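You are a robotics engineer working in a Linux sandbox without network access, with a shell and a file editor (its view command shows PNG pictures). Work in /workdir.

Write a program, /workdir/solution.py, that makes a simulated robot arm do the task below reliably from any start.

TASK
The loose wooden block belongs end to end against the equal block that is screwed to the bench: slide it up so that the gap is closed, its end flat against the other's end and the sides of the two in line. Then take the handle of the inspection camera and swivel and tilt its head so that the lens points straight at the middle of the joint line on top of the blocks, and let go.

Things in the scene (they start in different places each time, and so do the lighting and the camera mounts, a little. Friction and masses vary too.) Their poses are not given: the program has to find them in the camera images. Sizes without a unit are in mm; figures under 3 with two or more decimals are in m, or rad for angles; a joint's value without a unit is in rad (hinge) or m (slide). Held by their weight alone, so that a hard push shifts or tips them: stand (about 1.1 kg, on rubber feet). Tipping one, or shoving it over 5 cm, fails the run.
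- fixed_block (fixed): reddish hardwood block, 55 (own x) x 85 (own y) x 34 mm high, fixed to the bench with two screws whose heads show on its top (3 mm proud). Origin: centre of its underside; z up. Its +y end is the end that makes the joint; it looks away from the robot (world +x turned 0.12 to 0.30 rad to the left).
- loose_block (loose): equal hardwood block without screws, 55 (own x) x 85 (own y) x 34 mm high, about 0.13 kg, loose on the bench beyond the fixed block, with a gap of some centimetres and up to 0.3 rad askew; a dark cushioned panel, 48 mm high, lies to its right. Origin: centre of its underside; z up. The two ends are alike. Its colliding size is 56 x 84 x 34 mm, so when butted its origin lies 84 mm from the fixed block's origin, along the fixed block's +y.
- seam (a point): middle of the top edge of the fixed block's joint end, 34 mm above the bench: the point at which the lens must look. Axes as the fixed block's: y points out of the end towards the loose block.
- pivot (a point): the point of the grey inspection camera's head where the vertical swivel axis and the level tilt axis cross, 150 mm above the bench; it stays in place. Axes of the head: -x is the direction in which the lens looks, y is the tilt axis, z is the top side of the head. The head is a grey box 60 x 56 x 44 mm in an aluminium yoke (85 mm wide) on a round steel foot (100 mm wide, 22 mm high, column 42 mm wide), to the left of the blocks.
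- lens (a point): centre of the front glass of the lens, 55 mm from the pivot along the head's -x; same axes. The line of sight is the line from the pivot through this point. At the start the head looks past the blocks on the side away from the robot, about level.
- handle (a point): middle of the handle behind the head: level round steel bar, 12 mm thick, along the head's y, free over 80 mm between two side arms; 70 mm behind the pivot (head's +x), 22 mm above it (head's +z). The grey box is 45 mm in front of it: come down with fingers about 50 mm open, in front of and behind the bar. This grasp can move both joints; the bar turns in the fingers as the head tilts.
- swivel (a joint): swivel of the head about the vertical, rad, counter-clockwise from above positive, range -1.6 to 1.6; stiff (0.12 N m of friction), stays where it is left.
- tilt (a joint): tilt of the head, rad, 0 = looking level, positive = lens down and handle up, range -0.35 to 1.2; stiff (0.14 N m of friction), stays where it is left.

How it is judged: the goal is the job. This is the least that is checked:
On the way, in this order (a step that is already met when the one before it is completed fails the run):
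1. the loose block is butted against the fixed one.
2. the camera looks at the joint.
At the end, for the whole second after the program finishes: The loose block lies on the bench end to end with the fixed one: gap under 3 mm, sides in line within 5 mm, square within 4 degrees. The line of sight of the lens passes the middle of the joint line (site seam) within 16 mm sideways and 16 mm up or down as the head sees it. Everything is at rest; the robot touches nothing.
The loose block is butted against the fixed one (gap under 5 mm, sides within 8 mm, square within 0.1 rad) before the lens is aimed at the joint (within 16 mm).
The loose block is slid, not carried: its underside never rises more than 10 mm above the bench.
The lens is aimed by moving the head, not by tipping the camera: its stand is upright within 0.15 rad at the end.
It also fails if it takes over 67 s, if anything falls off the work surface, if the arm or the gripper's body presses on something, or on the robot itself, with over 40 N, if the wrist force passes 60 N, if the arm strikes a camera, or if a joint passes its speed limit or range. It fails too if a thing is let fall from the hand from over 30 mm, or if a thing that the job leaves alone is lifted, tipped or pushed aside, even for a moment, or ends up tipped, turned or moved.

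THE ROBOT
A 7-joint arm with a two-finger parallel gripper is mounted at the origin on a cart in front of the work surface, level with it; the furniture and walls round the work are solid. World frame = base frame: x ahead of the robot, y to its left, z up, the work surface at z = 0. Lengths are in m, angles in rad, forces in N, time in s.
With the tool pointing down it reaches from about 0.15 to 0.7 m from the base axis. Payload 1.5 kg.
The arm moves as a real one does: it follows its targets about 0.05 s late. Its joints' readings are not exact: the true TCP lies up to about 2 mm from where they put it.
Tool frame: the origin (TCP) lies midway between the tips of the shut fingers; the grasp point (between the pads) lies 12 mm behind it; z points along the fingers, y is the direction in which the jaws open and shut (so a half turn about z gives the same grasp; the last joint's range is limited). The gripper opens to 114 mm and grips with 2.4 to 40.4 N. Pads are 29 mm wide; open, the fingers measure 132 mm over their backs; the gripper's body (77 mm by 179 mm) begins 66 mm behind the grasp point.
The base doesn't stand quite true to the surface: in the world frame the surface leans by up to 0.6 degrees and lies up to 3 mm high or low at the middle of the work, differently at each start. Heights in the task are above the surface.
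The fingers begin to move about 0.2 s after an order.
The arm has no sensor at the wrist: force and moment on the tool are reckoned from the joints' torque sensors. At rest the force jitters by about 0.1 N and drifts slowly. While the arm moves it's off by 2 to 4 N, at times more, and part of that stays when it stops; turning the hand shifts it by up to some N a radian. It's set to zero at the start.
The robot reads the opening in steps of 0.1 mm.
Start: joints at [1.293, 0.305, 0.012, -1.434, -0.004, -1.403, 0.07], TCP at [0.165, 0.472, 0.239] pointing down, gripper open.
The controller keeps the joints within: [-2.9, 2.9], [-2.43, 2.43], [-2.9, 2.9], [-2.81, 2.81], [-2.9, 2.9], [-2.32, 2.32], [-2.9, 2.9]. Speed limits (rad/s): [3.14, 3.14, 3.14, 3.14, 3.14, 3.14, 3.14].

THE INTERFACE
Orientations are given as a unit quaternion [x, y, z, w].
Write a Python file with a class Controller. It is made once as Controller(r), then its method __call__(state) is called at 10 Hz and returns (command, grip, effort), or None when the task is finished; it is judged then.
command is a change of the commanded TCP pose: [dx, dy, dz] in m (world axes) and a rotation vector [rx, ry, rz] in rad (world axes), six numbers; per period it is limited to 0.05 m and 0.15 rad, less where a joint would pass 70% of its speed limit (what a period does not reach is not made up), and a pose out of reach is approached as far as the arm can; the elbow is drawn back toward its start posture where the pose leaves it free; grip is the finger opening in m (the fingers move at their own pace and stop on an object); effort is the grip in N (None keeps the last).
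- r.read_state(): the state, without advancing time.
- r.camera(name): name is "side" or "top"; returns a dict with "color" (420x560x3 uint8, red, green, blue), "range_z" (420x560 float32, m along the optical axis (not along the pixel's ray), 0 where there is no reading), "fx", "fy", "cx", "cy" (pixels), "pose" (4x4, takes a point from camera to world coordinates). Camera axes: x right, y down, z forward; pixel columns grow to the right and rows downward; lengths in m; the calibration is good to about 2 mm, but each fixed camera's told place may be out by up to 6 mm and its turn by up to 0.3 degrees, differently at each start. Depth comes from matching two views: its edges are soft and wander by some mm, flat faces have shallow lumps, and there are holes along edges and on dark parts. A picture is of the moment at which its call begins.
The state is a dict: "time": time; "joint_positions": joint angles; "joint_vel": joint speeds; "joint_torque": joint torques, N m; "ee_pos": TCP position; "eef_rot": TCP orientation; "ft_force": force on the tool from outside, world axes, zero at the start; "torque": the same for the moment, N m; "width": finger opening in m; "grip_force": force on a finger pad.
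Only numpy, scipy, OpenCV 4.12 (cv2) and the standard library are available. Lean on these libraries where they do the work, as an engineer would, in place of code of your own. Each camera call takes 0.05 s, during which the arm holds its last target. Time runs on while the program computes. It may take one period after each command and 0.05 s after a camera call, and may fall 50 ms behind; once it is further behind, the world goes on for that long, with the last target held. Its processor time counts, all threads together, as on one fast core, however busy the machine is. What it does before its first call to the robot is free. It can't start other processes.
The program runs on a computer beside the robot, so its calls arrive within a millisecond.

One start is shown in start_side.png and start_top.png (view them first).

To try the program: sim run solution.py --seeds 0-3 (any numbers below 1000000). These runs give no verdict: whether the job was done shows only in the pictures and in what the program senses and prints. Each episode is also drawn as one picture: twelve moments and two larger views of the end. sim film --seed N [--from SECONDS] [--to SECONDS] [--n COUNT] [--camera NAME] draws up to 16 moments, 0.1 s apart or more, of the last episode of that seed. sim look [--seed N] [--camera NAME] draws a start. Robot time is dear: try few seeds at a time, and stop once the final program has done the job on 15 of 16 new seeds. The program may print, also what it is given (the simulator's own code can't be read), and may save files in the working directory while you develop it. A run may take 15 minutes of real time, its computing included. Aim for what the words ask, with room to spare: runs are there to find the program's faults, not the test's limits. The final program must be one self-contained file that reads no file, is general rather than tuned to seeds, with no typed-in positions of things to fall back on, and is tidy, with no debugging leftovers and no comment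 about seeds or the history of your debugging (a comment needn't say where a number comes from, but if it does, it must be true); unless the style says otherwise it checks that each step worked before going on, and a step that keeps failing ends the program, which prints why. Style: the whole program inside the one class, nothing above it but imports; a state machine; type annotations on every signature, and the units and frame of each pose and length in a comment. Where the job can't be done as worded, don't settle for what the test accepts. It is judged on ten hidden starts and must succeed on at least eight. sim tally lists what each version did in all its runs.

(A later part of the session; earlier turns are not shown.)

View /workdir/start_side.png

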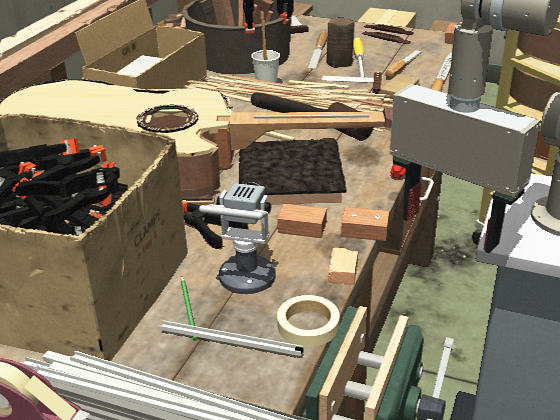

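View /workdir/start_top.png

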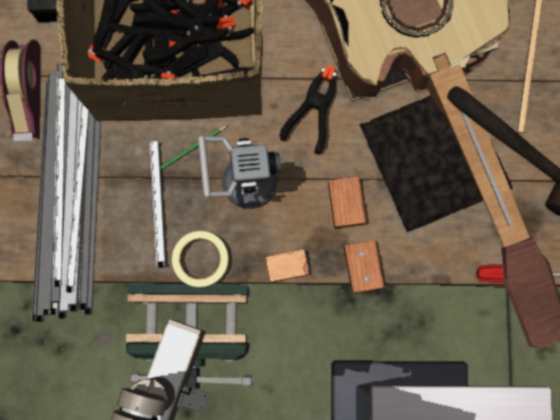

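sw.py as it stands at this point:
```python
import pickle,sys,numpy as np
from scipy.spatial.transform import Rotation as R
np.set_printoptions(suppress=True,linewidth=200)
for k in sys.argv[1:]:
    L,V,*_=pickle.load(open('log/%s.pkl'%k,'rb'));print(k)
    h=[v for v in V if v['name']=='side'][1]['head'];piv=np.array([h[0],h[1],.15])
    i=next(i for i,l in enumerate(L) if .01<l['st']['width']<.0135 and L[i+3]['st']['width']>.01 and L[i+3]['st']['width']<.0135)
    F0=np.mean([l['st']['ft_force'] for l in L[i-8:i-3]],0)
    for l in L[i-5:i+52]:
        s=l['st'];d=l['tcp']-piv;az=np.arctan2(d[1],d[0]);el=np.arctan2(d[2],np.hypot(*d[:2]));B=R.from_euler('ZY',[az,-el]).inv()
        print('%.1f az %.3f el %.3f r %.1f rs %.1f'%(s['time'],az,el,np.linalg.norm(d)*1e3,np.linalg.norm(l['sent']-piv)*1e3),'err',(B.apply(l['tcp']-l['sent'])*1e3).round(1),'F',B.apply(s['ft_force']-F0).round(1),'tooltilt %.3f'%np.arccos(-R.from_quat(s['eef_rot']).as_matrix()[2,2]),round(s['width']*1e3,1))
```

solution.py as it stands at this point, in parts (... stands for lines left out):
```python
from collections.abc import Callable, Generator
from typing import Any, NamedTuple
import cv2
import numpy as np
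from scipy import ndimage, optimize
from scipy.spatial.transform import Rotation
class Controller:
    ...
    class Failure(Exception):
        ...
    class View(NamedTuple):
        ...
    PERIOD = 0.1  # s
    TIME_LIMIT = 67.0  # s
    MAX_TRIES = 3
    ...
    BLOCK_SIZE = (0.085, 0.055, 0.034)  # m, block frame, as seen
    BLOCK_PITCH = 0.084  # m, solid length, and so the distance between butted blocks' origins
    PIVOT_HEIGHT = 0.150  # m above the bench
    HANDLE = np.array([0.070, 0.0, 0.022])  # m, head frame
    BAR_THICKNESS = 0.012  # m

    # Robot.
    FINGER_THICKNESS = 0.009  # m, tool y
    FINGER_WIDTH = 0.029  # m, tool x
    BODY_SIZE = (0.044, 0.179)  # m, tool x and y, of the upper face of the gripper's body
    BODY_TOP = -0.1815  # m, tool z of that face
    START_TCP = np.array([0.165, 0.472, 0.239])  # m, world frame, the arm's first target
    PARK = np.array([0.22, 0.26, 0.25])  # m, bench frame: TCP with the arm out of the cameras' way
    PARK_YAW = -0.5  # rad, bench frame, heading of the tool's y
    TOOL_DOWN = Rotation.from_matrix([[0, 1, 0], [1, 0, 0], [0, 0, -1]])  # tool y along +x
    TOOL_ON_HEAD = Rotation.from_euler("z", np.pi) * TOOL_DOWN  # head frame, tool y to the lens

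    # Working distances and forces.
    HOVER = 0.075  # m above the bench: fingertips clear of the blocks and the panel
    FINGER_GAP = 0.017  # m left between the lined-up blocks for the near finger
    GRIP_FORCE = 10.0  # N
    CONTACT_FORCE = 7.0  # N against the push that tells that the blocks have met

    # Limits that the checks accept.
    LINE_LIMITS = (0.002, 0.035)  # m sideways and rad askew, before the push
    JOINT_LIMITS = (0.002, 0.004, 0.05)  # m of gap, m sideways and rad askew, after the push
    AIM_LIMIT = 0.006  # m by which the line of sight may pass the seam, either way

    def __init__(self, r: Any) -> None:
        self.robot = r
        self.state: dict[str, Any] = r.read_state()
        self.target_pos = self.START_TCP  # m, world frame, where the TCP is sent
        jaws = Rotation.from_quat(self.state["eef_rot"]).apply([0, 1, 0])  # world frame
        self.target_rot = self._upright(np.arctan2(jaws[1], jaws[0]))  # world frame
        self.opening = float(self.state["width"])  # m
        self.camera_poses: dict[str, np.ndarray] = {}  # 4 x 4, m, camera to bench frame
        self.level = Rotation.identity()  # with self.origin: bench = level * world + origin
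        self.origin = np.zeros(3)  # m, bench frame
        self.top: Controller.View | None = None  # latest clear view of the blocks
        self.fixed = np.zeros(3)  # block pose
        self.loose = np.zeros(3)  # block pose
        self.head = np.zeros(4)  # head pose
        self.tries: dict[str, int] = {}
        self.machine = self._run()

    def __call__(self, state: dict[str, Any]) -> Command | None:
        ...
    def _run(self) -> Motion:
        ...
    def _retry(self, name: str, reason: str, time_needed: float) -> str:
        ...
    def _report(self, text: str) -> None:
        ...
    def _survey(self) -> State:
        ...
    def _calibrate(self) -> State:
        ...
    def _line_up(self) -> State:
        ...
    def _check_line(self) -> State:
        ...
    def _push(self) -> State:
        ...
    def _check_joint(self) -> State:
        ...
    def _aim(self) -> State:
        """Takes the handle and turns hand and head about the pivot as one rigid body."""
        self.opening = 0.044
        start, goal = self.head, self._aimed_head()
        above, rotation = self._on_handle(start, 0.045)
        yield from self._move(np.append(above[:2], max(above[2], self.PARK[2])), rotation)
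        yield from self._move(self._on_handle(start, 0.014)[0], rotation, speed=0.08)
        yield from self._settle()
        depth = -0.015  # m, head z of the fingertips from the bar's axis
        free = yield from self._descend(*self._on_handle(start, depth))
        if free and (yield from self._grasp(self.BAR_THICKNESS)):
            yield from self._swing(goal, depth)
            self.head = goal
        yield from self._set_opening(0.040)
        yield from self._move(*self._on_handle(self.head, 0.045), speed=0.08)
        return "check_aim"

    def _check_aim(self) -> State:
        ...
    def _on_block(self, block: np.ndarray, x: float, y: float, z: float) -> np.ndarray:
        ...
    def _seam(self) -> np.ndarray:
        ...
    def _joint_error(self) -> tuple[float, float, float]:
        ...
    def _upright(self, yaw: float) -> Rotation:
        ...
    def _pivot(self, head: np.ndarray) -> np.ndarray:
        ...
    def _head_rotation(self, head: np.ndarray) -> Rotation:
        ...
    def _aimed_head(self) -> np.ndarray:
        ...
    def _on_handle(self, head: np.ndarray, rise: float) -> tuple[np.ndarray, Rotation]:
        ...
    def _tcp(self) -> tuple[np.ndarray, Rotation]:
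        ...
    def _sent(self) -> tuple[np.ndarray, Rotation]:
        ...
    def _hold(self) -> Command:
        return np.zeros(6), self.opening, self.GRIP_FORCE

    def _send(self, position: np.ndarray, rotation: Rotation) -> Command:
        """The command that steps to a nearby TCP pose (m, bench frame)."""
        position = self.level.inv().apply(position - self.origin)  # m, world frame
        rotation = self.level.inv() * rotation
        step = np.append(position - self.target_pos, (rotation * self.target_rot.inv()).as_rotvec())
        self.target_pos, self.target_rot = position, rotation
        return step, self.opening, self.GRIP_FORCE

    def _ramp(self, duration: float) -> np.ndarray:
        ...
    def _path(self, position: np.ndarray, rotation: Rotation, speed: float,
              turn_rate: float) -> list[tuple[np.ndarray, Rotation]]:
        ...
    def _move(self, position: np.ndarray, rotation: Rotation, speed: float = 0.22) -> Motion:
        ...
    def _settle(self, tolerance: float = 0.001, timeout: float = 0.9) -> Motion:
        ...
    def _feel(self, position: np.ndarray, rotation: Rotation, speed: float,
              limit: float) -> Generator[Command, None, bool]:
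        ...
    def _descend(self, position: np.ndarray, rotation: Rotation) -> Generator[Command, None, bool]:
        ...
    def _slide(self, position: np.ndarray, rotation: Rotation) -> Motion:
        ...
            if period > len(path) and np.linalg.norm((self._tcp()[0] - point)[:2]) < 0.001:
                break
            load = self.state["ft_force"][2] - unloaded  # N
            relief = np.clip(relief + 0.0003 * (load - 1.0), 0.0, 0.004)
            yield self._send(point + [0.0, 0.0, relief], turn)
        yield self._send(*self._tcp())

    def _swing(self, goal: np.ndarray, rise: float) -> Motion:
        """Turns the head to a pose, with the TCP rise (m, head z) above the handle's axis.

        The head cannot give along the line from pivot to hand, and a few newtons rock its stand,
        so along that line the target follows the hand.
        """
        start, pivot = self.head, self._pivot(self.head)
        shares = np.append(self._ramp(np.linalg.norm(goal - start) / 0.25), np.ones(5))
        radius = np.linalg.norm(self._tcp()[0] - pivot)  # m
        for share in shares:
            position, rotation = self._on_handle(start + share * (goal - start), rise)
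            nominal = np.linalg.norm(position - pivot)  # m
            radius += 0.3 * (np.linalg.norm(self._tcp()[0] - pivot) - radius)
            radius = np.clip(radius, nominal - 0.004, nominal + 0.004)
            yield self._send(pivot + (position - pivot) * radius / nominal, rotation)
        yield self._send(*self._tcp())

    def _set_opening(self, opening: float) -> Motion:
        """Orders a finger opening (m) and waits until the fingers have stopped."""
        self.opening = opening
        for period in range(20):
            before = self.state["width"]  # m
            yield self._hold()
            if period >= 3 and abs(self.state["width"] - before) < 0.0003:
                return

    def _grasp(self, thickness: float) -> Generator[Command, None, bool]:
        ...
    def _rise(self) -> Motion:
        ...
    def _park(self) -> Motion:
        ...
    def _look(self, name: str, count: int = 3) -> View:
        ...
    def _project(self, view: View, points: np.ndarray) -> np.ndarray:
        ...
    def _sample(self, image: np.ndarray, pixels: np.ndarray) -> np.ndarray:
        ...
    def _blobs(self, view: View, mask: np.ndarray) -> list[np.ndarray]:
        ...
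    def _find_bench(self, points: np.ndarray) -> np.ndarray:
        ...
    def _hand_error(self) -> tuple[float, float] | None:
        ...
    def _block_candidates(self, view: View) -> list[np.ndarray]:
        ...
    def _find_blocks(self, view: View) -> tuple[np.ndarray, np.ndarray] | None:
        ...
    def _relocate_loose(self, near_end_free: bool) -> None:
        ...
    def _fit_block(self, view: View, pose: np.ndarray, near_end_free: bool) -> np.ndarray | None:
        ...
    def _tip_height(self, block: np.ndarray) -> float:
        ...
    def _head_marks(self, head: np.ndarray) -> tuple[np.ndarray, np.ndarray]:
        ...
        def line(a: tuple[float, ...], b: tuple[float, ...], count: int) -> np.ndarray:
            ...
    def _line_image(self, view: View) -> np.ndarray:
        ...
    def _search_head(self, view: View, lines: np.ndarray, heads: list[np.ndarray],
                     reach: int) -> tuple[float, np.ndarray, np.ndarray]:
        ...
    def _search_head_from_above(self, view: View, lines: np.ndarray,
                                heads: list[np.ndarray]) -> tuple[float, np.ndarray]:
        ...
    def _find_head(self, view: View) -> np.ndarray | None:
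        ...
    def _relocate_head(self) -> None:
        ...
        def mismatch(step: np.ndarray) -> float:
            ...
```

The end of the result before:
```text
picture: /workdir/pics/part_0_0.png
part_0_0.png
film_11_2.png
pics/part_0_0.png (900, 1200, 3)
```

```bash
cd /workdir; python3 -c "
import cv2,numpy as np
a=cv2.imread('pics/part_0_0.png');T=[cv2.resize(a[r*225+75:r*225+180,c*300+95:c*300+170],None,fx=3.2,fy=3.2,interpolation=cv2.INTER_CUBIC) for r in range(4) for c in range(4)]
for t in T: cv2.line(t,(0,280),(240,280),(0,255,255));cv2.line(t,(0,215),(240,215),(0,255,255))
cv2.imwrite('h.png',np.vstack([np.hstack(T[:8]),np.hstack(T[8:])]))"
```

View /workdir/h.png

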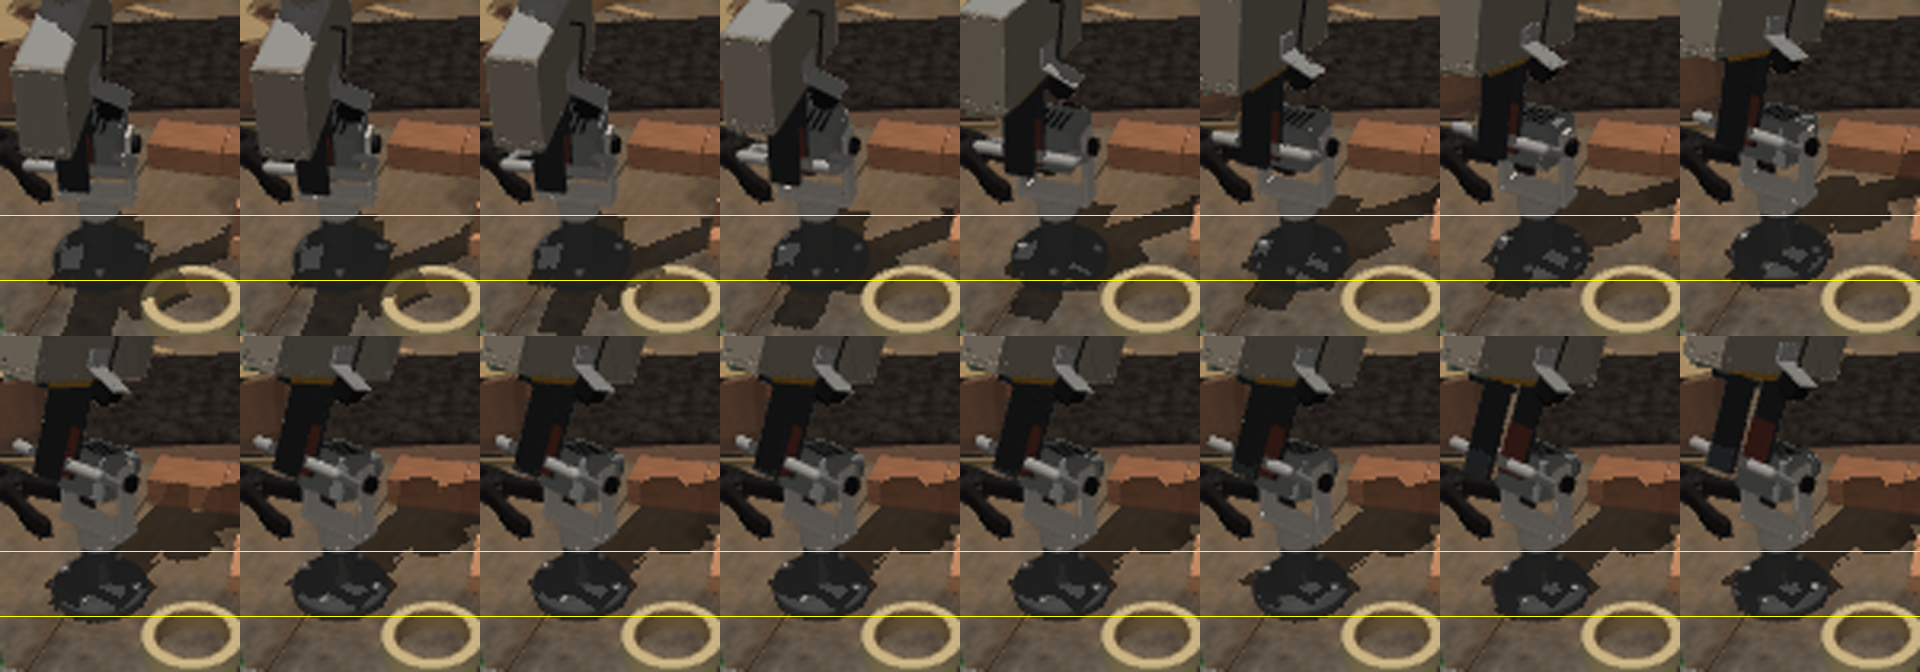

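```bash
cd /workdir; cat ed.py - > e2.py <<'E'
between('    def _swing(','    def _set_opening(','''    def _swing(self, goal: np.ndarray, rise: float) -> Motion:
        """Turns the held head to a pose, with the TCP rise (m, head z) above the handle's axis.

        One joint at a time: tilting eases the stand onto an edge, where swivelling would walk it.
        """
        swivelled = np.append(goal[:3], self.head[3])  # head pose
        for start, end in ((self.head, swivelled), (swivelled, goal)):
            for share in self._ramp(0.4 + np.linalg.norm(end - start) / 0.3):
                yield self._send(*self._on_handle(start + share * (end - start), rise))
            yield from self._settle(timeout=0.5)
        yield self._send(*self._tcp())

''')
rep("BODY_TOP = -0.1815","BODY_TOP = -0.1835")
rep("    GRIP_FORCE = 10.0  # N\n","    BLOCK_GRIP = 10.0  # N\n    HANDLE_GRIP = 20.0  # N\n")
s=s.replace("self.opening, self.GRIP_FORCE","self.opening, self.effort")
rep("        self.camera_poses: dict","        self.effort = self.BLOCK_GRIP  # N\n        self.camera_poses: dict")
rep("        self.opening = 0.044\n","        self.opening, self.effort = 0.044, self.HANDLE_GRIP\n")
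open('solution.py','w').write(s)
E
python3 e2.py; cat solution.py tail.txt > dev.py; sim run dev.py --seeds 0-2 | grep -v -e hand -e tip; sed -i 's/i+52/i+62:2/' sw.py; python3 sw.py 3938_1793 3796_2069 3739_1817
```

```text
seed 0: ran (48.63 s, 0.57 s of it while the program computed)
  peaks (forces smoothed over 0.04 s; joint_speed as a share of its limit): {'wrist_N': 8.07, 'joint_speed': 0.38}
  printed:
    grasp 0.084966 [-3.1 -0.5 -0.1]
    [ 13.3 s] blocks: gap 16.2 mm, 0.5 mm aside, -0.6 deg askew
    push True tcp along 0.1387 [ 6.6  1.8 -2. ]
    [ 22.2 s] blocks: gap 1.2 mm, 0.8 mm aside, -0.6 deg askew
    head [0.4994 0.4012 1.78   0.05  ] -> [ 0.5003  0.3992  1.7721 -0.0696] d [ 0.0009 -0.0019 -0.0079 -0.1196]
    grasp 0.011526 [ 2.3 -1.4  1.2]
    head [0.5003 0.3992 1.2779 0.4772] -> [0.5007 0.3995 1.2749 0.4474] d [ 0.0004  0.0003 -0.003  -0.0298]
    [ 35.9 s] line of sight: -0.3 mm aside, -7.3 mm below
    [ 35.9 s] the lens does not point at the joint; repeating aim
    grasp 0.011526 [ 2.5 -3.3 -0.8]
    head [0.5007 0.3995 1.2764 0.4764] -> [0.5008 0.3997 1.2763 0.4826] d [ 0.      0.0002 -0.0002  0.0062]
    [ 46.9 s] line of sight: -0.1 mm aside, 1.7 mm below
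    [ 46.9 s] done
    log 3938_1793 [0.394 0.179 0.121] {'survey': 1, 'calibrate': 1, 'line_up': 1, 'check_line': 1, 'push': 1, 'check_joint': 1, 'aim': 2, 'check_aim': 2}
seed 1: ran (37.76 s, 0.41 s of it while the program computed)
  peaks (forces smoothed over 0.04 s; joint_speed as a share of its limit): {'wrist_N': 8.97, 'joint_speed': 0.41}
  printed:
    grasp 0.084966 [2.  1.  0.1]
    [ 12.2 s] blocks: gap 16.2 mm, -0.6 mm aside, -0.4 deg askew
    push True tcp along 0.1382 [9.9 4.2 0.3]
    [ 21.3 s] blocks: gap 0.8 mm, -0.4 mm aside, -0.2 deg askew
    head [0.4929 0.3812 1.72   0.05  ] -> [0.4927 0.3834 1.752  0.1383] d [-0.0002  0.0022  0.032   0.0883]
    grasp 0.011526 [-1.9 -0.4  2. ]
    head [0.4927 0.3834 1.1541 0.5726] -> [0.4937 0.3813 1.1563 0.5682] d [ 0.001  -0.0021  0.0023 -0.0044]
    [ 36.0 s] line of sight: 2.2 mm aside, -1.7 mm below
    [ 36.0 s] done
    log 3796_2069 [0.38  0.207 0.291] {'survey': 1, 'calibrate': 1, 'line_up': 1, 'check_line': 1, 'push': 1, 'check_joint': 1, 'aim': 1, 'check_aim': 1}
seed 2: ran (37.06 s, 0.41 s of it while the program computed)
  peaks (forces smoothed over 0.04 s; joint_speed as a share of its limit): {'wrist_N': 7.04, 'joint_speed': 0.4}
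  printed:
    grasp 0.084966 [0.6 0.1 0.6]
    [ 12.8 s] blocks: gap 16.4 mm, 0.0 mm aside, 0.1 deg askew
    push True tcp along 0.1382 [7.6 3.3 0.8]
    [ 21.4 s] blocks: gap 0.8 mm, 0.8 mm aside, -0.2 deg askew
    head [0.488  0.3944 1.66   0.05  ] -> [0.4873 0.394  1.6831 0.0609] d [-0.0008 -0.0004  0.0231  0.0109]
    grasp 0.011526 [-1.8 -2.6 -1.1]
    head [0.4873 0.394  1.2366 0.4875] -> [0.4878 0.3968 1.2517 0.4877] d [0.0005 0.0028 0.0151 0.0002]
    [ 35.3 s] line of sight: 2.9 mm aside, 1.4 mm below
    [ 35.3 s] done
    log 3739_1817 [0.374 0.182 0.134] {'survey': 1, 'calibrate': 1, 'line_up': 1, 'check_line': 1, 'push': 1, 'check_joint': 1, 'aim': 1, 'check_aim': 1}
seed 0 drawn, picture: /workdir/pics/film_14_0.png
seed 1 drawn, picture: /workdir/pics/film_14_1.png
seed 2 drawn, picture: /workdir/pics/film_14_2.png
3 run
3938_1793
27.0 az 1.773 el 0.041 r 70.6 rs 70.3 err [0.3 0.1 0.8] F [ 0.1  0.3 -0.1] tooltilt 0.062 44.0
27.2 az 1.773 el 0.038 r 70.6 rs 70.3 err [0.2 0.1 0.6] F [ 0.3 -0.8 -0. ] tooltilt 0.062 37.0
27.4 az 1.774 el 0.035 r 70.6 rs 70.3 err [0.2 0.1 0.3] F [ 0.3 -1.  -0.6] tooltilt 0.062 15.0
27.6 az 1.774 el 0.035 r 70.0 rs 70.3 err [-0.3  0.1  0.4] F [ 1.2 -0.4  2. ] tooltilt 0.063 11.5
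27.8 az 1.774 el 0.024 r 70.1 rs 70.3 err [-0.2  1.  -0.4] F [0.5 0.5 2.7] tooltilt 0.064 11.5
28.0 az 1.752 el 0.020 r 70.2 rs 70.3 err [-0.2  1.9 -0.7] F [-0.4  1.   3.8] tooltilt 0.065 11.5
28.2 az 1.701 el 0.020 r 70.1 rs 70.3 err [-0.2  1.9 -0.7] F [ 0.  -0.4  2.2] tooltilt 0.065 11.5
28.4 az 1.637 el 0.020 r 70.1 rs 70.3 err [-0.3  1.8 -0.7] F [-0.5 -0.   3.3] tooltilt 0.064 11.5
28.6 az 1.566 el 0.020 r 70.0 rs 70.3 err [-0.3  1.7 -0.7] F [-0.9 -0.5  2.5] tooltilt 0.064 11.5
28.8 az 1.495 el 0.020 r 70.0 rs 70.3 err [-0.4  1.6 -0.7] F [ 0.2 -0.1  4. ] tooltilt 0.064 11.5
29.0 az 1.426 el 0.020 r 69.9 rs 70.3 err [-0.4  1.4 -0.7] F [-1.9  0.8  2.8] tooltilt 0.064 11.5
29.2 az 1.364 el 0.021 r 69.9 rs 70.3 err [-0.4  1.1 -0.7] F [-2.7  0.4  3. ] tooltilt 0.064 11.5
29.4 az 1.314 el 0.021 r 69.9 rs 70.3 err [-0.5  0.6 -0.7] F [-1.7  0.2  2.4] tooltilt 0.064 11.5
29.6 az 1.286 el 0.021 r 69.9 rs 70.3 err [-0.5  0.4 -0.6] F [-1.8  1.6  2.1] tooltilt 0.064 11.5
29.8 az 1.278 el 0.021 r 69.9 rs 70.3 err [-0.5  0.  -0.7] F [-1.9 -0.3  1.3] tooltilt 0.064 11.5
30.0 az 1.273 el 0.005 r 70.3 rs 70.3 err [ 0.  -0.3 -2.6] F [-3.   1.4  5.4] tooltilt 0.059 11.5
30.2 az 1.275 el 0.013 r 70.4 rs 70.3 err [ 0.2 -0.2 -4.3] F [-1.3 -0.9  1.2] tooltilt 0.031 11.5
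30.4 az 1.275 el 0.070 r 70.4 rs 70.3 err [ 0.1 -0.2 -3.7] F [-1.5 -1.1 -1.2] tooltilt 0.016 11.5
30.6 az 1.276 el 0.130 r 70.4 rs 70.3 err [ 0.1 -0.1 -3.7] F [-2.3 -0.7  0. ] tooltilt 0.074 11.5
30.8 az 1.276 el 0.199 r 70.4 rs 70.3 err [ 0.2 -0.1 -3.6] F [-1.5 -0.3  1.4] tooltilt 0.141 11.5
31.0 az 1.277 el 0.273 r 70.5 rs 70.3 err [ 0.2 -0.1 -3.4] F [-1.5 -0.2 -0.8] tooltilt 0.212 11.5
31.2 az 1.278 el 0.346 r 70.5 rs 70.3 err [ 0.3 -0.  -3.2] F [-0.2 -0.4 -0.3] tooltilt 0.282 11.5
31.4 az 1.279 el 0.414 r 70.6 rs 70.3 err [ 0.3  0.1 -2.9] F [ 0.1 -0.7 -0.4] tooltilt 0.349 11.5
31.6 az 1.280 el 0.474 r 70.6 rs 70.3 err [ 0.3  0.1 -2.6] F [-0.3  0.1 -0.2] tooltilt 0.406 11.5
31.8 az 1.281 el 0.526 r 70.5 rs 70.3 err [ 0.1  0.2 -1.8] F [ 0.1 -0.1 -1.5] tooltilt 0.450 11.5
32.0 az 1.282 el 0.560 r 70.1 rs 70.3 err [-0.2  0.2 -0.9] F [ 0.3 -1.5 -1.5] tooltilt 0.477 11.5
32.2 az 1.283 el 0.569 r 70.1 rs 70.3 err [-0.3  0.3 -0.5] F [ 0.6 -1.2 -1. ] tooltilt 0.484 11.5
32.4 az 1.282 el 0.566 r 70.3 rs 70.1 err [ 0.2 -0.  -0.2] F [ 1.6 -0.7 -0.5] tooltilt 0.485 11.5
32.6 az 1.270 el 0.569 r 68.6 rs 70.1 err [-1.5 -0.7 -0. ] F [-1.8 -1.5  1.6] tooltilt 0.480 18.5
32.8 az 1.246 el 0.576 r 68.1 rs 70.1 err [-2.  -2.2  0.5] F [ 0.8 -0.2  2.6] tooltilt 0.481 38.2
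33.0 az 1.272 el 0.570 r 68.9 rs 70.1 err [-1.2 -0.6  0. ] F [-0.6 -0.   2.1] tooltilt 0.482 40.0
33.2 az 1.343 el 0.627 r 70.6 rs 71.6 err [-0.7  3.3 -5.4] F [ 0.2 -1.1  0.2] tooltilt 0.482 40.0
33.4 az 1.344 el 0.883 r 74.8 rs 79.0 err [-3.8  2.9 -6.2] F [ 1.  -2.   0.9] tooltilt 0.480 40.0
33.6 az 1.298 el 1.127 r 87.5 rs 90.6 err [-3.   0.7 -3.5] F [-0.7 -1.8  0.8] tooltilt 0.483 40.0
3796_2069
26.2 az 1.754 el 0.227 r 70.3 rs 70.3 err [-0.1  0.2 -0.7] F [ 0.1  0.2 -0.3] tooltilt 0.143 44.0
26.4 az 1.755 el 0.222 r 70.2 rs 70.3 err [-0.2  0.2 -1.1] F [-0.1 -0.1 -0.6] tooltilt 0.143 37.0
26.6 az 1.755 el 0.217 r 70.1 rs 70.3 err [-0.2  0.2 -1.5] F [-0.2  0.  -0.3] tooltilt 0.143 15.0
26.8 az 1.755 el 0.215 r 71.1 rs 70.3 err [ 0.7  0.2 -1.6] F [0.9 0.8 2.4] tooltilt 0.144 11.5
27.0 az 1.755 el 0.215 r 71.0 rs 70.3 err [ 0.7  1.  -1.6] F [1.9 1.3 1.6] tooltilt 0.144 11.5
27.2 az 1.739 el 0.215 r 71.0 rs 70.3 err [ 0.7  2.1 -1.6] F [1.9 0.7 0.5] tooltilt 0.144 11.5
27.4 az 1.675 el 0.232 r 69.3 rs 70.3 err [-1.   1.1 -0.4] F [ 1.9  0.5 -3.6] tooltilt 0.143 11.5
27.6 az 1.598 el 0.237 r 68.6 rs 70.3 err [-1.8  0.  -0.1] F [ 0.7  0.1 -2.8] tooltilt 0.141 11.5
27.8 az 1.517 el 0.237 r 67.5 rs 70.3 err [-2.9 -0.7 -0.1] F [ 1.2  0.4 -2.5] tooltilt 0.139 11.5
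28.0 az 1.442 el 0.239 r 66.8 rs 70.3 err [-3.6 -0.7  0.1] F [-0.1  0.2 -1.7] tooltilt 0.137 11.5
28.2 az 1.375 el 0.240 r 66.5 rs 70.3 err [-3.9 -0.3  0.1] F [ 0.9  0.4 -4. ] tooltilt 0.135 11.5
28.4 az 1.309 el 0.240 r 66.4 rs 70.3 err [-3.9 -0.   0.1] F [ 0.2  1.  -2.6] tooltilt 0.134 11.5
28.6 az 1.245 el 0.239 r 66.6 rs 70.3 err [-3.7 -0.1  0.1] F [-0.4  0.4 -2.9] tooltilt 0.133 11.5
28.8 az 1.185 el 0.236 r 67.5 rs 70.3 err [-2.9 -0.9 -0.2] F [-0.9  2.1 -1.7] tooltilt 0.135 11.5
29.0 az 1.155 el 0.232 r 68.4 rs 70.3 err [-1.9 -0.8 -0.4] F [ 0.1  1.9 -1.9] tooltilt 0.135 11.5
29.2 az 1.141 el 0.231 r 68.9 rs 70.3 err [-1.5 -0.9 -0.5] F [-0.7  1.7 -3.4] tooltilt 0.135 11.5
29.4 az 1.145 el 0.226 r 69.6 rs 70.3 err [-0.7 -0.6 -0.8] F [-2.   2.9 -2.4] tooltilt 0.134 11.5
29.6 az 1.146 el 0.222 r 70.2 rs 70.3 err [-0.1 -0.6 -1.1] F [-1.6  1.7 -0.6] tooltilt 0.136 11.5
29.8 az 1.145 el 0.217 r 71.0 rs 70.3 err [ 0.6 -0.6 -1.7] F [-2.5  2.3 -0.9] tooltilt 0.140 11.5
30.0 az 1.143 el 0.232 r 69.5 rs 70.3 err [-0.8 -0.7 -2.4] F [-2.8  1.8 -1.8] tooltilt 0.157 11.5
30.2 az 1.143 el 0.284 r 69.3 rs 70.3 err [-1.  -0.8 -2. ] F [-1.5  1.7 -4.9] tooltilt 0.199 11.5
30.4 az 1.141 el 0.344 r 69.2 rs 70.3 err [-1.1 -0.8 -1.9] F [-1.   1.  -4.4] tooltilt 0.256 11.5
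30.6 az 1.141 el 0.412 r 69.1 rs 70.3 err [-1.2 -0.8 -1.8] F [-1.6  1.5 -4.2] tooltilt 0.321 11.5
30.8 az 1.141 el 0.483 r 69.2 rs 70.3 err [-1.2 -0.8 -1.6] F [-2.6  0.6 -3.2] tooltilt 0.389 11.5
31.0 az 1.142 el 0.551 r 69.2 rs 70.3 err [-1.1 -0.7 -1.3] F [-2.9  2.2 -4.2] tooltilt 0.454 11.5
31.2 az 1.142 el 0.609 r 69.2 rs 70.3 err [-1.1 -0.7 -1. ] F [-2.5  3.  -4.7] tooltilt 0.510 11.5
31.4 az 1.144 el 0.650 r 69.3 rs 70.3 err [-1.  -0.6 -0.7] F [-3.4  1.  -4.4] tooltilt 0.551 11.5
31.6 az 1.145 el 0.669 r 69.4 rs 70.3 err [-1.  -0.5 -0.3] F [-3.9  2.9 -3.9] tooltilt 0.570 11.5
31.8 az 1.146 el 0.669 r 69.4 rs 70.3 err [-0.9 -0.5 -0.2] F [-4.2  3.  -4.5] tooltilt 0.572 11.5
32.0 az 1.146 el 0.669 r 69.4 rs 70.3 err [-0.9 -0.4 -0.2] F [-4.1  2.8 -4.7] tooltilt 0.572 11.5
32.2 az 1.147 el 0.669 r 69.5 rs 69.4 err [ 0.   0.  -0.1] F [-4.9  2.9 -4.2] tooltilt 0.572 11.5
32.4 az 1.147 el 0.668 r 69.5 rs 69.4 err [ 0.1  0.  -0.1] F [-4.1  2.2 -3.5] tooltilt 0.573 11.5
32.6 az 1.221 el 0.658 r 74.1 rs 69.4 err [ 4.8  4.  -0.9] F [-0.5  2.6  0.1] tooltilt 0.581 29.3
32.8 az 1.229 el 0.658 r 73.3 rs 69.4 err [ 4.1  4.5 -0.9] F [-0.2  2.4 -2.5] tooltilt 0.577 39.8
3739_1817
26.5 az 1.688 el 0.129 r 70.1 rs 70.3 err [-0.3  0.3 -2.3] F [ 0.1  0.1 -0.3] tooltilt 0.069 44.0
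26.7 az 1.687 el 0.137 r 70.1 rs 70.3 err [-0.2  0.3 -1.7] F [-0.7  0.9  0.3] tooltilt 0.069 37.0
26.9 az 1.687 el 0.149 r 70.3 rs 70.3 err [-0.   0.3 -0.8] F [-0.2  1.   1.4] tooltilt 0.070 15.0
27.1 az 1.686 el 0.150 r 69.1 rs 70.3 err [-1.2  0.2 -0.7] F [-0.   1.2 -0.9] tooltilt 0.068 11.5
27.3 az 1.680 el 0.151 r 69.1 rs 70.3 err [-1.2  0.8 -0.7] F [0.5 1.4 0.2] tooltilt 0.069 11.5
27.5 az 1.649 el 0.167 r 68.9 rs 70.3 err [-1.5  1.2  0.5] F [ 0.8 -0.4 -2.4] tooltilt 0.071 11.5
27.7 az 1.591 el 0.172 r 69.3 rs 70.3 err [-1.1  0.9  0.8] F [ 1.   1.  -3.6] tooltilt 0.072 11.5
27.9 az 1.524 el 0.169 r 70.2 rs 70.3 err [-0.2  0.8  0.6] F [-0.2  1.  -1.8] tooltilt 0.072 11.5
28.1 az 1.457 el 0.168 r 70.7 rs 70.3 err [0.3 1.  0.5] F [-0.4  1.  -1.6] tooltilt 0.073 11.5
28.3 az 1.389 el 0.167 r 70.8 rs 70.3 err [0.5 1.  0.5] F [-0.2  1.  -2.4] tooltilt 0.073 11.5
28.5 az 1.327 el 0.167 r 70.9 rs 70.3 err [0.5 1.  0.4] F [-0.7  1.  -1.1] tooltilt 0.073 11.5
28.7 az 1.284 el 0.165 r 71.1 rs 70.3 err [0.7 1.2 0.3] F [-0.9 -0.8  0.9] tooltilt 0.073 11.5
28.9 az 1.256 el 0.162 r 71.2 rs 70.3 err [0.9 1.1 0.1] F [1.5 1.6 0.7] tooltilt 0.073 11.5
29.1 az 1.247 el 0.161 r 71.2 rs 70.3 err [0.9 0.7 0. ] F [0.3 0.5 0.4] tooltilt 0.072 11.5
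29.3 az 1.246 el 0.158 r 71.3 rs 70.3 err [ 0.9  0.7 -0.2] F [-0.7  1.6  0.8] tooltilt 0.072 11.5
29.5 az 1.246 el 0.154 r 71.3 rs 70.3 err [ 1.   0.6 -0.4] F [-0.8  2.3  2.2] tooltilt 0.072 11.5
29.7 az 1.246 el 0.133 r 71.6 rs 70.3 err [ 1.3  0.7 -2.9] F [2.1 0.6 2.1] tooltilt 0.080 11.5
29.9 az 1.246 el 0.162 r 71.5 rs 70.3 err [ 1.3  0.6 -3.3] F [ 2.3  2.5 -0.4] tooltilt 0.112 11.5
30.1 az 1.242 el 0.221 r 71.2 rs 70.3 err [ 0.9  0.4 -2.8] F [ 2.9  0.5 -1.8] tooltilt 0.161 11.5
30.3 az 1.242 el 0.285 r 70.8 rs 70.3 err [ 0.5  0.4 -2.7] F [ 2.6  1.4 -1. ] tooltilt 0.221 11.5
30.5 az 1.243 el 0.356 r 70.1 rs 70.3 err [-0.2  0.4 -2.4] F [ 2.5  1.9 -2.7] tooltilt 0.286 11.5
30.7 az 1.245 el 0.429 r 69.2 rs 70.3 err [-1.1  0.5 -1.9] F [ 2.6  0.5 -2.4] tooltilt 0.349 11.5
30.9 az 1.247 el 0.492 r 69.1 rs 70.3 err [-1.2  0.6 -1.6] F [ 3.   0.8 -0.9] tooltilt 0.409 11.5
31.1 az 1.246 el 0.541 r 69.3 rs 70.3 err [-1.   0.6 -1.2] F [ 2.   0.9 -2.3] tooltilt 0.458 11.5
31.3 az 1.245 el 0.572 r 69.5 rs 70.3 err [-0.8  0.5 -0.8] F [ 2.8  0.5 -2.8] tooltilt 0.489 11.5
31.5 az 1.245 el 0.579 r 69.7 rs 70.3 err [-0.6  0.5 -0.6] F [ 2.4  0.1 -3.7] tooltilt 0.497 11.5
31.7 az 1.244 el 0.576 r 69.9 rs 69.7 err [ 0.2 -0.  -0.2] F [ 3.5  0.8 -3. ] tooltilt 0.498 11.5
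31.9 az 1.248 el 0.575 r 68.6 rs 69.7 err [-1.1  0.2 -0.3] F [ 1.3  1.8 -1.6] tooltilt 0.495 18.5
32.1 az 1.201 el 0.585 r 66.8 rs 69.7 err [-2.8 -2.6  0.3] F [ 0.   1.3 -1.7] tooltilt 0.492 38.2
32.3 az 1.206 el 0.583 r 66.9 rs 69.7 err [-2.7 -2.2  0.2] F [ 1.1  0.9 -1.8] tooltilt 0.492 40.0
32.5 az 1.268 el 0.649 r 68.0 rs 71.3 err [-3.1  1.3 -4.5] F [-0.2  0.4 -0.7] tooltilt 0.491 40.0
32.7 az 1.319 el 0.893 r 74.2 rs 78.8 err [-4.3  3.4 -6.3] F [-0.5  2.3 -2.7] tooltilt 0.493 40.0
32.9 az 1.264 el 1.137 r 87.2 rs 90.5 err [-3.3  0.9 -3.5] F [-0.7  0.7 -1.6] tooltilt 0.497 40.0
33.1 az 1.230 el 1.245 r 96.2 rs 96.9 err [-0.7 -0.2 -0.6] F [-0.7  1.9 -1.4] tooltilt 0.499 40.0
```

```bash
cd /workdir; sim run dev.py --seeds 3-10 | grep -v -e drawn -e printed | cut -c1-170
cat > chk.py <<'E'
import pickle,glob,numpy as np,cv2
from scipy.spatial.transform import Rotation as R
A=[];D=[]
for f in sorted(glob.glob('log/*.pkl')):
    L,V,head,fixed,loose=pickle.load(open(f,'rb'))
    top=[v for v in V if v['name']=='top'][-1];side=V[-1]
    H=R.from_euler('ZY',[head[2],-head[3]]);piv=np.array([*head[:2],.15])
    T=H.inv().apply(top['points'].reshape(-1,3).astype(float)-piv)
    m=(T[:,0]>-.027)&(T[:,0]<.016)&(abs(T[:,1])<.02)&(abs(T[:,2]-.022)<.01)
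    k=np.linalg.lstsq(np.c_[T[m,:2],np.ones(m.sum())],T[m,2],rcond=None)[0]
    m=(abs(T[:,0]-.07)<.008)&(abs(T[:,1])<.035)&(abs(T[:,2]-.022)<.015)
    print(f,head.round(3),'face slope,height',k.round(4),'bar',np.median(T[m],0).round(4));D.append(k)
    B=[]
    for v in(top,side):
        pr=lambda P:(lambda q:q[:,:2]/q[:,2:])(P@v['P'][:,:3].T+v['P'][:,3])
        c=pr(np.array([[.47,.31,.08]]))[0].astype(int)-[80,65]
        im=cv2.resize(v['rgb'][c[1]:c[1]+130,c[0]:c[0]+160,::-1].astype('u1'),None,fx=3,fy=3,interpolation=cv2.INTER_CUBIC)
        if v is top:
            d=H.apply([-1,0,0]);u=((pr(np.array([piv,piv+d*(.034-.15)/d[2]]))-c+.5)*3).astype(int);cv2.line(im,u[0],u[1],(0,255,0));cv2.circle(im,u[1],3,(0,255,0))
        B.append(im)
    A.append(B[0])
print(np.mean(D,0),np.std(D,0))
while len(A)%4:A.append(0*A[0])
cv2.imwrite('h.png',np.vstack([np.hstack(A[i:i+4]) for i in range(0,len(A),4)]))
E
python3 chk.py
```

View /workdir/h.png

```text
seed 3: ran (48.9 s, 0.75 s of it while the program computed)
  peaks (forces smoothed over 0.04 s; joint_speed as a share of its limit): {'wrist_N': 7.08, 'joint_speed': 0.45}
    hand [ 0.0001 -0.0052]
    hand [-0.0044 -0.0038]
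    tip 0.018
    grasp 0.084966 [ 0.3 -1.8 -0.5]
    [ 11.9 s] blocks: gap 15.6 mm, -0.3 mm aside, 0.2 deg askew
    tip 0.018
    push True tcp along 0.1394 [ 6.   2.4 -2.4]
    [ 20.1 s] blocks: gap 1.0 mm, 0.3 mm aside, -0.0 deg askew
    head [0.5055 0.373  1.78   0.05  ] -> [0.5056 0.3729 1.7675 0.0686] d [ 0.0001 -0.0001 -0.0125  0.0186]
    grasp 0.011526 [ 0.7 -1.8 -1.2]
    head [0.5056 0.3729 1.0673 0.4886] -> [0.5064 0.3729 1.0676 0.4512] d [ 0.0008 -0.      0.0003 -0.0374]
    [ 35.3 s] line of sight: 0.8 mm aside, -9.1 mm below
    [ 35.3 s] the lens does not point at the joint; repeating aim
    grasp 0.011526 [-0.7 -0.2 -0.9]
    head [0.5064 0.3729 1.064  0.4879] -> [0.5064 0.373  1.0673 0.4656] d [-0.      0.0001  0.0034 -0.0222]
    [ 47.1 s] line of sight: 0.7 mm aside, -5.5 mm below
    [ 47.1 s] done
    log 3594_1725 [0.359 0.172 0.224] {'survey': 1, 'calibrate': 1, 'line_up': 1, 'check_line': 1, 'push': 1, 'check_joint': 1, 'aim': 2, 'check_aim': 2}
seed 4: ran (35.51 s, 0.36 s of it while the program computed)
  peaks (forces smoothed over 0.04 s; joint_speed as a share of its limit): {'wrist_N': 7.45, 'joint_speed': 0.38}
    hand [-0.0036  0.0062]
    hand [0.001  0.0067]
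    tip 0.018
    grasp 0.085068 [ 2.4  0.5 -0.6]
    [ 12.1 s] blocks: gap 15.5 mm, 1.0 mm aside, -0.1 deg askew
    tip 0.018
    push True tcp along 0.1394 [ 9.8  3.3 -1. ]
    [ 20.9 s] blocks: gap 1.4 mm, 1.1 mm aside, -0.4 deg askew
    head [0.5087 0.3903 1.72   0.05  ] -> [0.5087 0.3907 1.763  0.1301] d [-0.      0.0003  0.043   0.0801]
    grasp 0.011526 [1.  3.  2.7]
    head [0.5087 0.3907 1.2552 0.5083] -> [0.5088 0.3923 1.2471 0.4998] d [ 0.0001  0.0017 -0.0081 -0.0085]
    [ 33.8 s] line of sight: -2.1 mm aside, -1.3 mm below
    [ 33.8 s] done
    log 4024_1874 [0.402 0.187 0.127] {'survey': 1, 'calibrate': 1, 'line_up': 1, 'check_line': 1, 'push': 1, 'check_joint': 1, 'aim': 1, 'check_aim': 1}
seed 5: ran (36.84 s, 0.39 s of it while the program computed)
  peaks (forces smoothed over 0.04 s; joint_speed as a share of its limit): {'wrist_N': 10.01, 'joint_speed': 0.38}
    hand [0.0004 0.0049]
    hand [-0.001   0.0052]
    tip 0.021
    grasp 0.084966 [ 0.3 -0.3 -0.5]
    [ 13.4 s] blocks: gap 16.2 mm, 0.6 mm aside, -0.4 deg askew
    tip 0.018
    push True tcp along 0.1392 [ 9.8  3.4 -0.6]
    [ 22.8 s] blocks: gap 1.5 mm, 1.0 mm aside, -0.7 deg askew
    head [0.4719 0.3985 1.72   0.05  ] -> [0.4716 0.4007 1.7148 0.1735] d [-0.0002  0.0022 -0.0052  0.1235]
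    grasp 0.011526 [ 2.  -2.3  0.4]
    head [0.4716 0.4007 1.4185 0.5222] -> [0.4724 0.4016 1.4292 0.5315] d [0.0008 0.0009 0.0107 0.0093]
    [ 35.1 s] line of sight: 2.8 mm aside, 2.7 mm below
    [ 35.1 s] done
    log 3996_1945 [0.4   0.195 0.168] {'survey': 1, 'calibrate': 1, 'line_up': 1, 'check_line': 1, 'push': 1, 'check_joint': 1, 'aim': 1, 'check_aim': 1}
seed 6: ran (37.61 s, 0.46 s of it while the program computed)
  peaks (forces smoothed over 0.04 s; joint_speed as a share of its limit): {'wrist_N': 7.33, 'joint_speed': 0.41}
    hand [ 0.0013 -0.003 ]
    hand [-0.0019 -0.003 ]
    tip 0.018
    grasp 0.084966 [-1.7 -0.5  1.4]
    [ 13.2 s] blocks: gap 16.5 mm, 0.2 mm aside, -0.5 deg askew
    tip 0.018
    push True tcp along 0.1386 [ 5.4  2.3 -0.6]
    [ 22.0 s] blocks: gap 1.4 mm, 0.7 mm aside, -0.3 deg askew
    head [0.5046 0.3742 1.72   0.05  ] -> [0.504  0.3764 1.7313 0.1713] d [-0.0006  0.0021  0.0113  0.1213]
    grasp 0.011526 [ 1.  -1.5  1.5]
    head [0.504  0.3764 1.1888 0.5149] -> [0.5041 0.3747 1.1781 0.5183] d [ 0.0001 -0.0017 -0.0108  0.0034]
    [ 35.8 s] line of sight: -1.5 mm aside, 0.1 mm below
    [ 35.8 s] done
    log 3863_1782 [0.386 0.178 0.191] {'survey': 1, 'calibrate': 1, 'line_up': 1, 'check_line': 1, 'push': 1, 'check_joint': 1, 'aim': 1, 'check_aim': 1}
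seed 7: ran (36.32 s, 0.37 s of it while the program computed)
  peaks (forces smoothed over 0.04 s; joint_speed as a share of its limit): {'wrist_N': 7.79, 'joint_speed': 0.41}
    hand [ 0.0021 -0.0052]
    hand [ 0.0002 -0.0044]
    tip 0.027
    grasp 0.084864 [-0.9  1.7  2.2]
    [ 11.8 s] blocks: gap 17.4 mm, 0.2 mm aside, -0.2 deg askew
    tip 0.018
    push True tcp along 0.137 [ 7.3  2.9 -1.1]
    [ 21.0 s] blocks: gap 0.7 mm, 1.0 mm aside, -0.1 deg askew
    head [0.5119 0.3876 1.66   0.05  ] -> [0.5115 0.3875 1.6835 0.0359] d [-0.0005 -0.0001  0.0235 -0.0141]
    grasp 0.011526 [-1.8 -1.6  1.3]
    head [0.5115 0.3875 1.1708 0.5296] -> [0.5129 0.3871 1.1753 0.5328] d [ 0.0014 -0.0004  0.0045  0.0031]
    [ 34.5 s] line of sight: 2.3 mm aside, 0.8 mm below
    [ 34.5 s] done
    log 3929_1982 [0.393 0.198 0.162] {'survey': 1, 'calibrate': 1, 'line_up': 1, 'check_line': 1, 'push': 1, 'check_joint': 1, 'aim': 1, 'check_aim': 1}
seed 8: ran (35.41 s, 0.36 s of it while the program computed)
  peaks (forces smoothed over 0.04 s; joint_speed as a share of its limit): {'wrist_N': 7.06, 'joint_speed': 0.45}
    hand [-0.0006 -0.004 ]
    hand [-0.0021 -0.0032]
    tip 0.018
    grasp 0.084966 [ 2.3  0.3 -2.1]
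    [ 11.8 s] blocks: gap 16.8 mm, 1.1 mm aside, -0.4 deg askew
    tip 0.018
    push True tcp along 0.139 [ 8.7  3.5 -2.4]
    [ 20.4 s] blocks: gap 1.2 mm, 1.5 mm aside, -0.6 deg askew
    head [0.4743 0.3864 1.66   0.05  ] -> [ 0.4738  0.3857  1.6556 -0.0204] d [-0.0005 -0.0007 -0.0044 -0.0704]
    grasp 0.011526 [-0.9  3.6  0.5]
    head [0.4738 0.3857 1.2367 0.5556] -> [0.4742 0.3859 1.2302 0.5472] d [ 0.0004  0.0001 -0.0065 -0.0083]
    [ 33.7 s] line of sight: -0.9 mm aside, -1.7 mm below
    [ 33.7 s] done
    log 3719_1983 [0.372 0.198 0.264] {'survey': 1, 'calibrate': 1, 'line_up': 1, 'check_line': 1, 'push': 1, 'check_joint': 1, 'aim': 1, 'check_aim': 1}
seed 9: ran (22.72 s, 0.07 s of it while the program computed)
  peaks (forces smoothed over 0.04 s; joint_speed as a share of its limit): {'wrist_N': 10.3, 'joint_speed': 0.43}
    hand [0.0084 0.0032]
    hand [-0.0011  0.0025]
    tip 0.027
    grasp 0.085068 [0.  1.4 2.1]
    [ 12.6 s] blocks: gap 16.3 mm, 0.2 mm aside, -0.3 deg askew
    tip 0.027
    push True tcp along 0.1377 [ 7.9  3.9 -0.7]
    [ 21.3 s] blocks: gap 2.2 mm, 4.4 mm aside, -0.6 deg askew
    [ 21.3 s] giving up in state check_joint: the block went out of line, and its ends can no longer be gripped
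    log 4041_1806 [0.404 0.181 0.295] {'survey': 1, 'calibrate': 1, 'line_up': 1, 'check_line': 1, 'push': 1, 'check_joint': 1}
seed 10: ran (35.98 s, 0.33 s of it while the program computed)
  peaks (forces smoothed over 0.04 s; joint_speed as a share of its limit): {'wrist_N': 7.98, 'joint_speed': 0.39}
    hand [0.0015 0.0006]
    hand [0.0005 0.0021]
    tip 0.018
    grasp 0.084966 [-1.1 -0.3  1.8]
    [ 11.9 s] blocks: gap 16.5 mm, 1.0 mm aside, -0.3 deg askew
    tip 0.018
    push True tcp along 0.1386 [ 6.8  1.3 -1.4]
    [ 21.1 s] blocks: gap 1.1 mm, 1.5 mm aside, -0.3 deg askew
    head [0.491  0.4016 1.78   0.05  ] -> [0.4913 0.4023 1.7741 0.1127] d [ 0.0003  0.0007 -0.0059  0.0627]
    grasp 0.011526 [ 0.8  0.1 -0.6]
    head [0.4913 0.4023 1.3856 0.4845] -> [0.4918 0.405  1.3787 0.4647] d [ 0.0005  0.0027 -0.0069 -0.0199]
    [ 34.2 s] line of sight: -1.5 mm aside, -3.7 mm below
    [ 34.2 s] done
    log 4091_1797 [0.409 0.18  0.145] {'survey': 1, 'calibrate': 1, 'line_up': 1, 'check_line': 1, 'push': 1, 'check_joint': 1, 'aim': 1, 'check_aim': 1}
8 run
log/3594_1725.pkl [0.506 0.373 1.067 0.466] face slope,height [-0.1149  0.0171  0.0213] bar [ 0.069  -0.0009  0.0154]
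log/3719_1983.pkl [0.474 0.386 1.23  0.547] face slope,height [-0.0138  0.0602  0.0227] bar [0.0689 0.0003 0.0141]
log/3739_1817.pkl [0.488 0.397 1.252 0.488] face slope,height [0.0057 0.0273 0.0203] bar [0.0669 0.0049 0.0147]
log/3796_2069.pkl [0.494 0.381 1.156 0.568] face slope,height [-0.0624 -0.0527  0.0236] bar [0.0671 0.0018 0.0165]
log/3863_1782.pkl [0.504 0.375 1.178 0.518] face slope,height [0.0982 0.0277 0.0229] bar [0.068  0.003  0.0159]
log/3929_1982.pkl [0.513 0.387 1.175 0.533] face slope,height [-0.0279 -0.0025  0.0231] bar [ 0.0681 -0.0002  0.0151]
log/3938_1793.pkl [0.501 0.4   1.276 0.483] face slope,height [-0.0462 -0.0041  0.0219] bar [0.0669 0.0025 0.0172]
log/3996_1945.pkl [0.472 0.402 1.429 0.532] face slope,height [0.0039 0.0243 0.0225] bar [0.0671 0.0007 0.0163]
log/4024_1874.pkl [0.509 0.392 1.247 0.5  ] face slope,height [-0.0468 -0.0011  0.023 ] bar [0.0691 0.     0.0155]
log/4041_1806.pkl [0.505 0.402 1.78  0.05 ] face slope,height [-0.0288  0.0688  0.0239] bar [0.0688 0.0016 0.0148]
log/4091_1797.pkl [0.492 0.405 1.379 0.465] face slope,height [-0.0853  0.0214  0.024 ] bar [ 0.0686 -0.0002  0.0131]
[-0.02893693  0.01693176  0.02265251] [0.05307167 0.03141245 0.0010678 ]
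```

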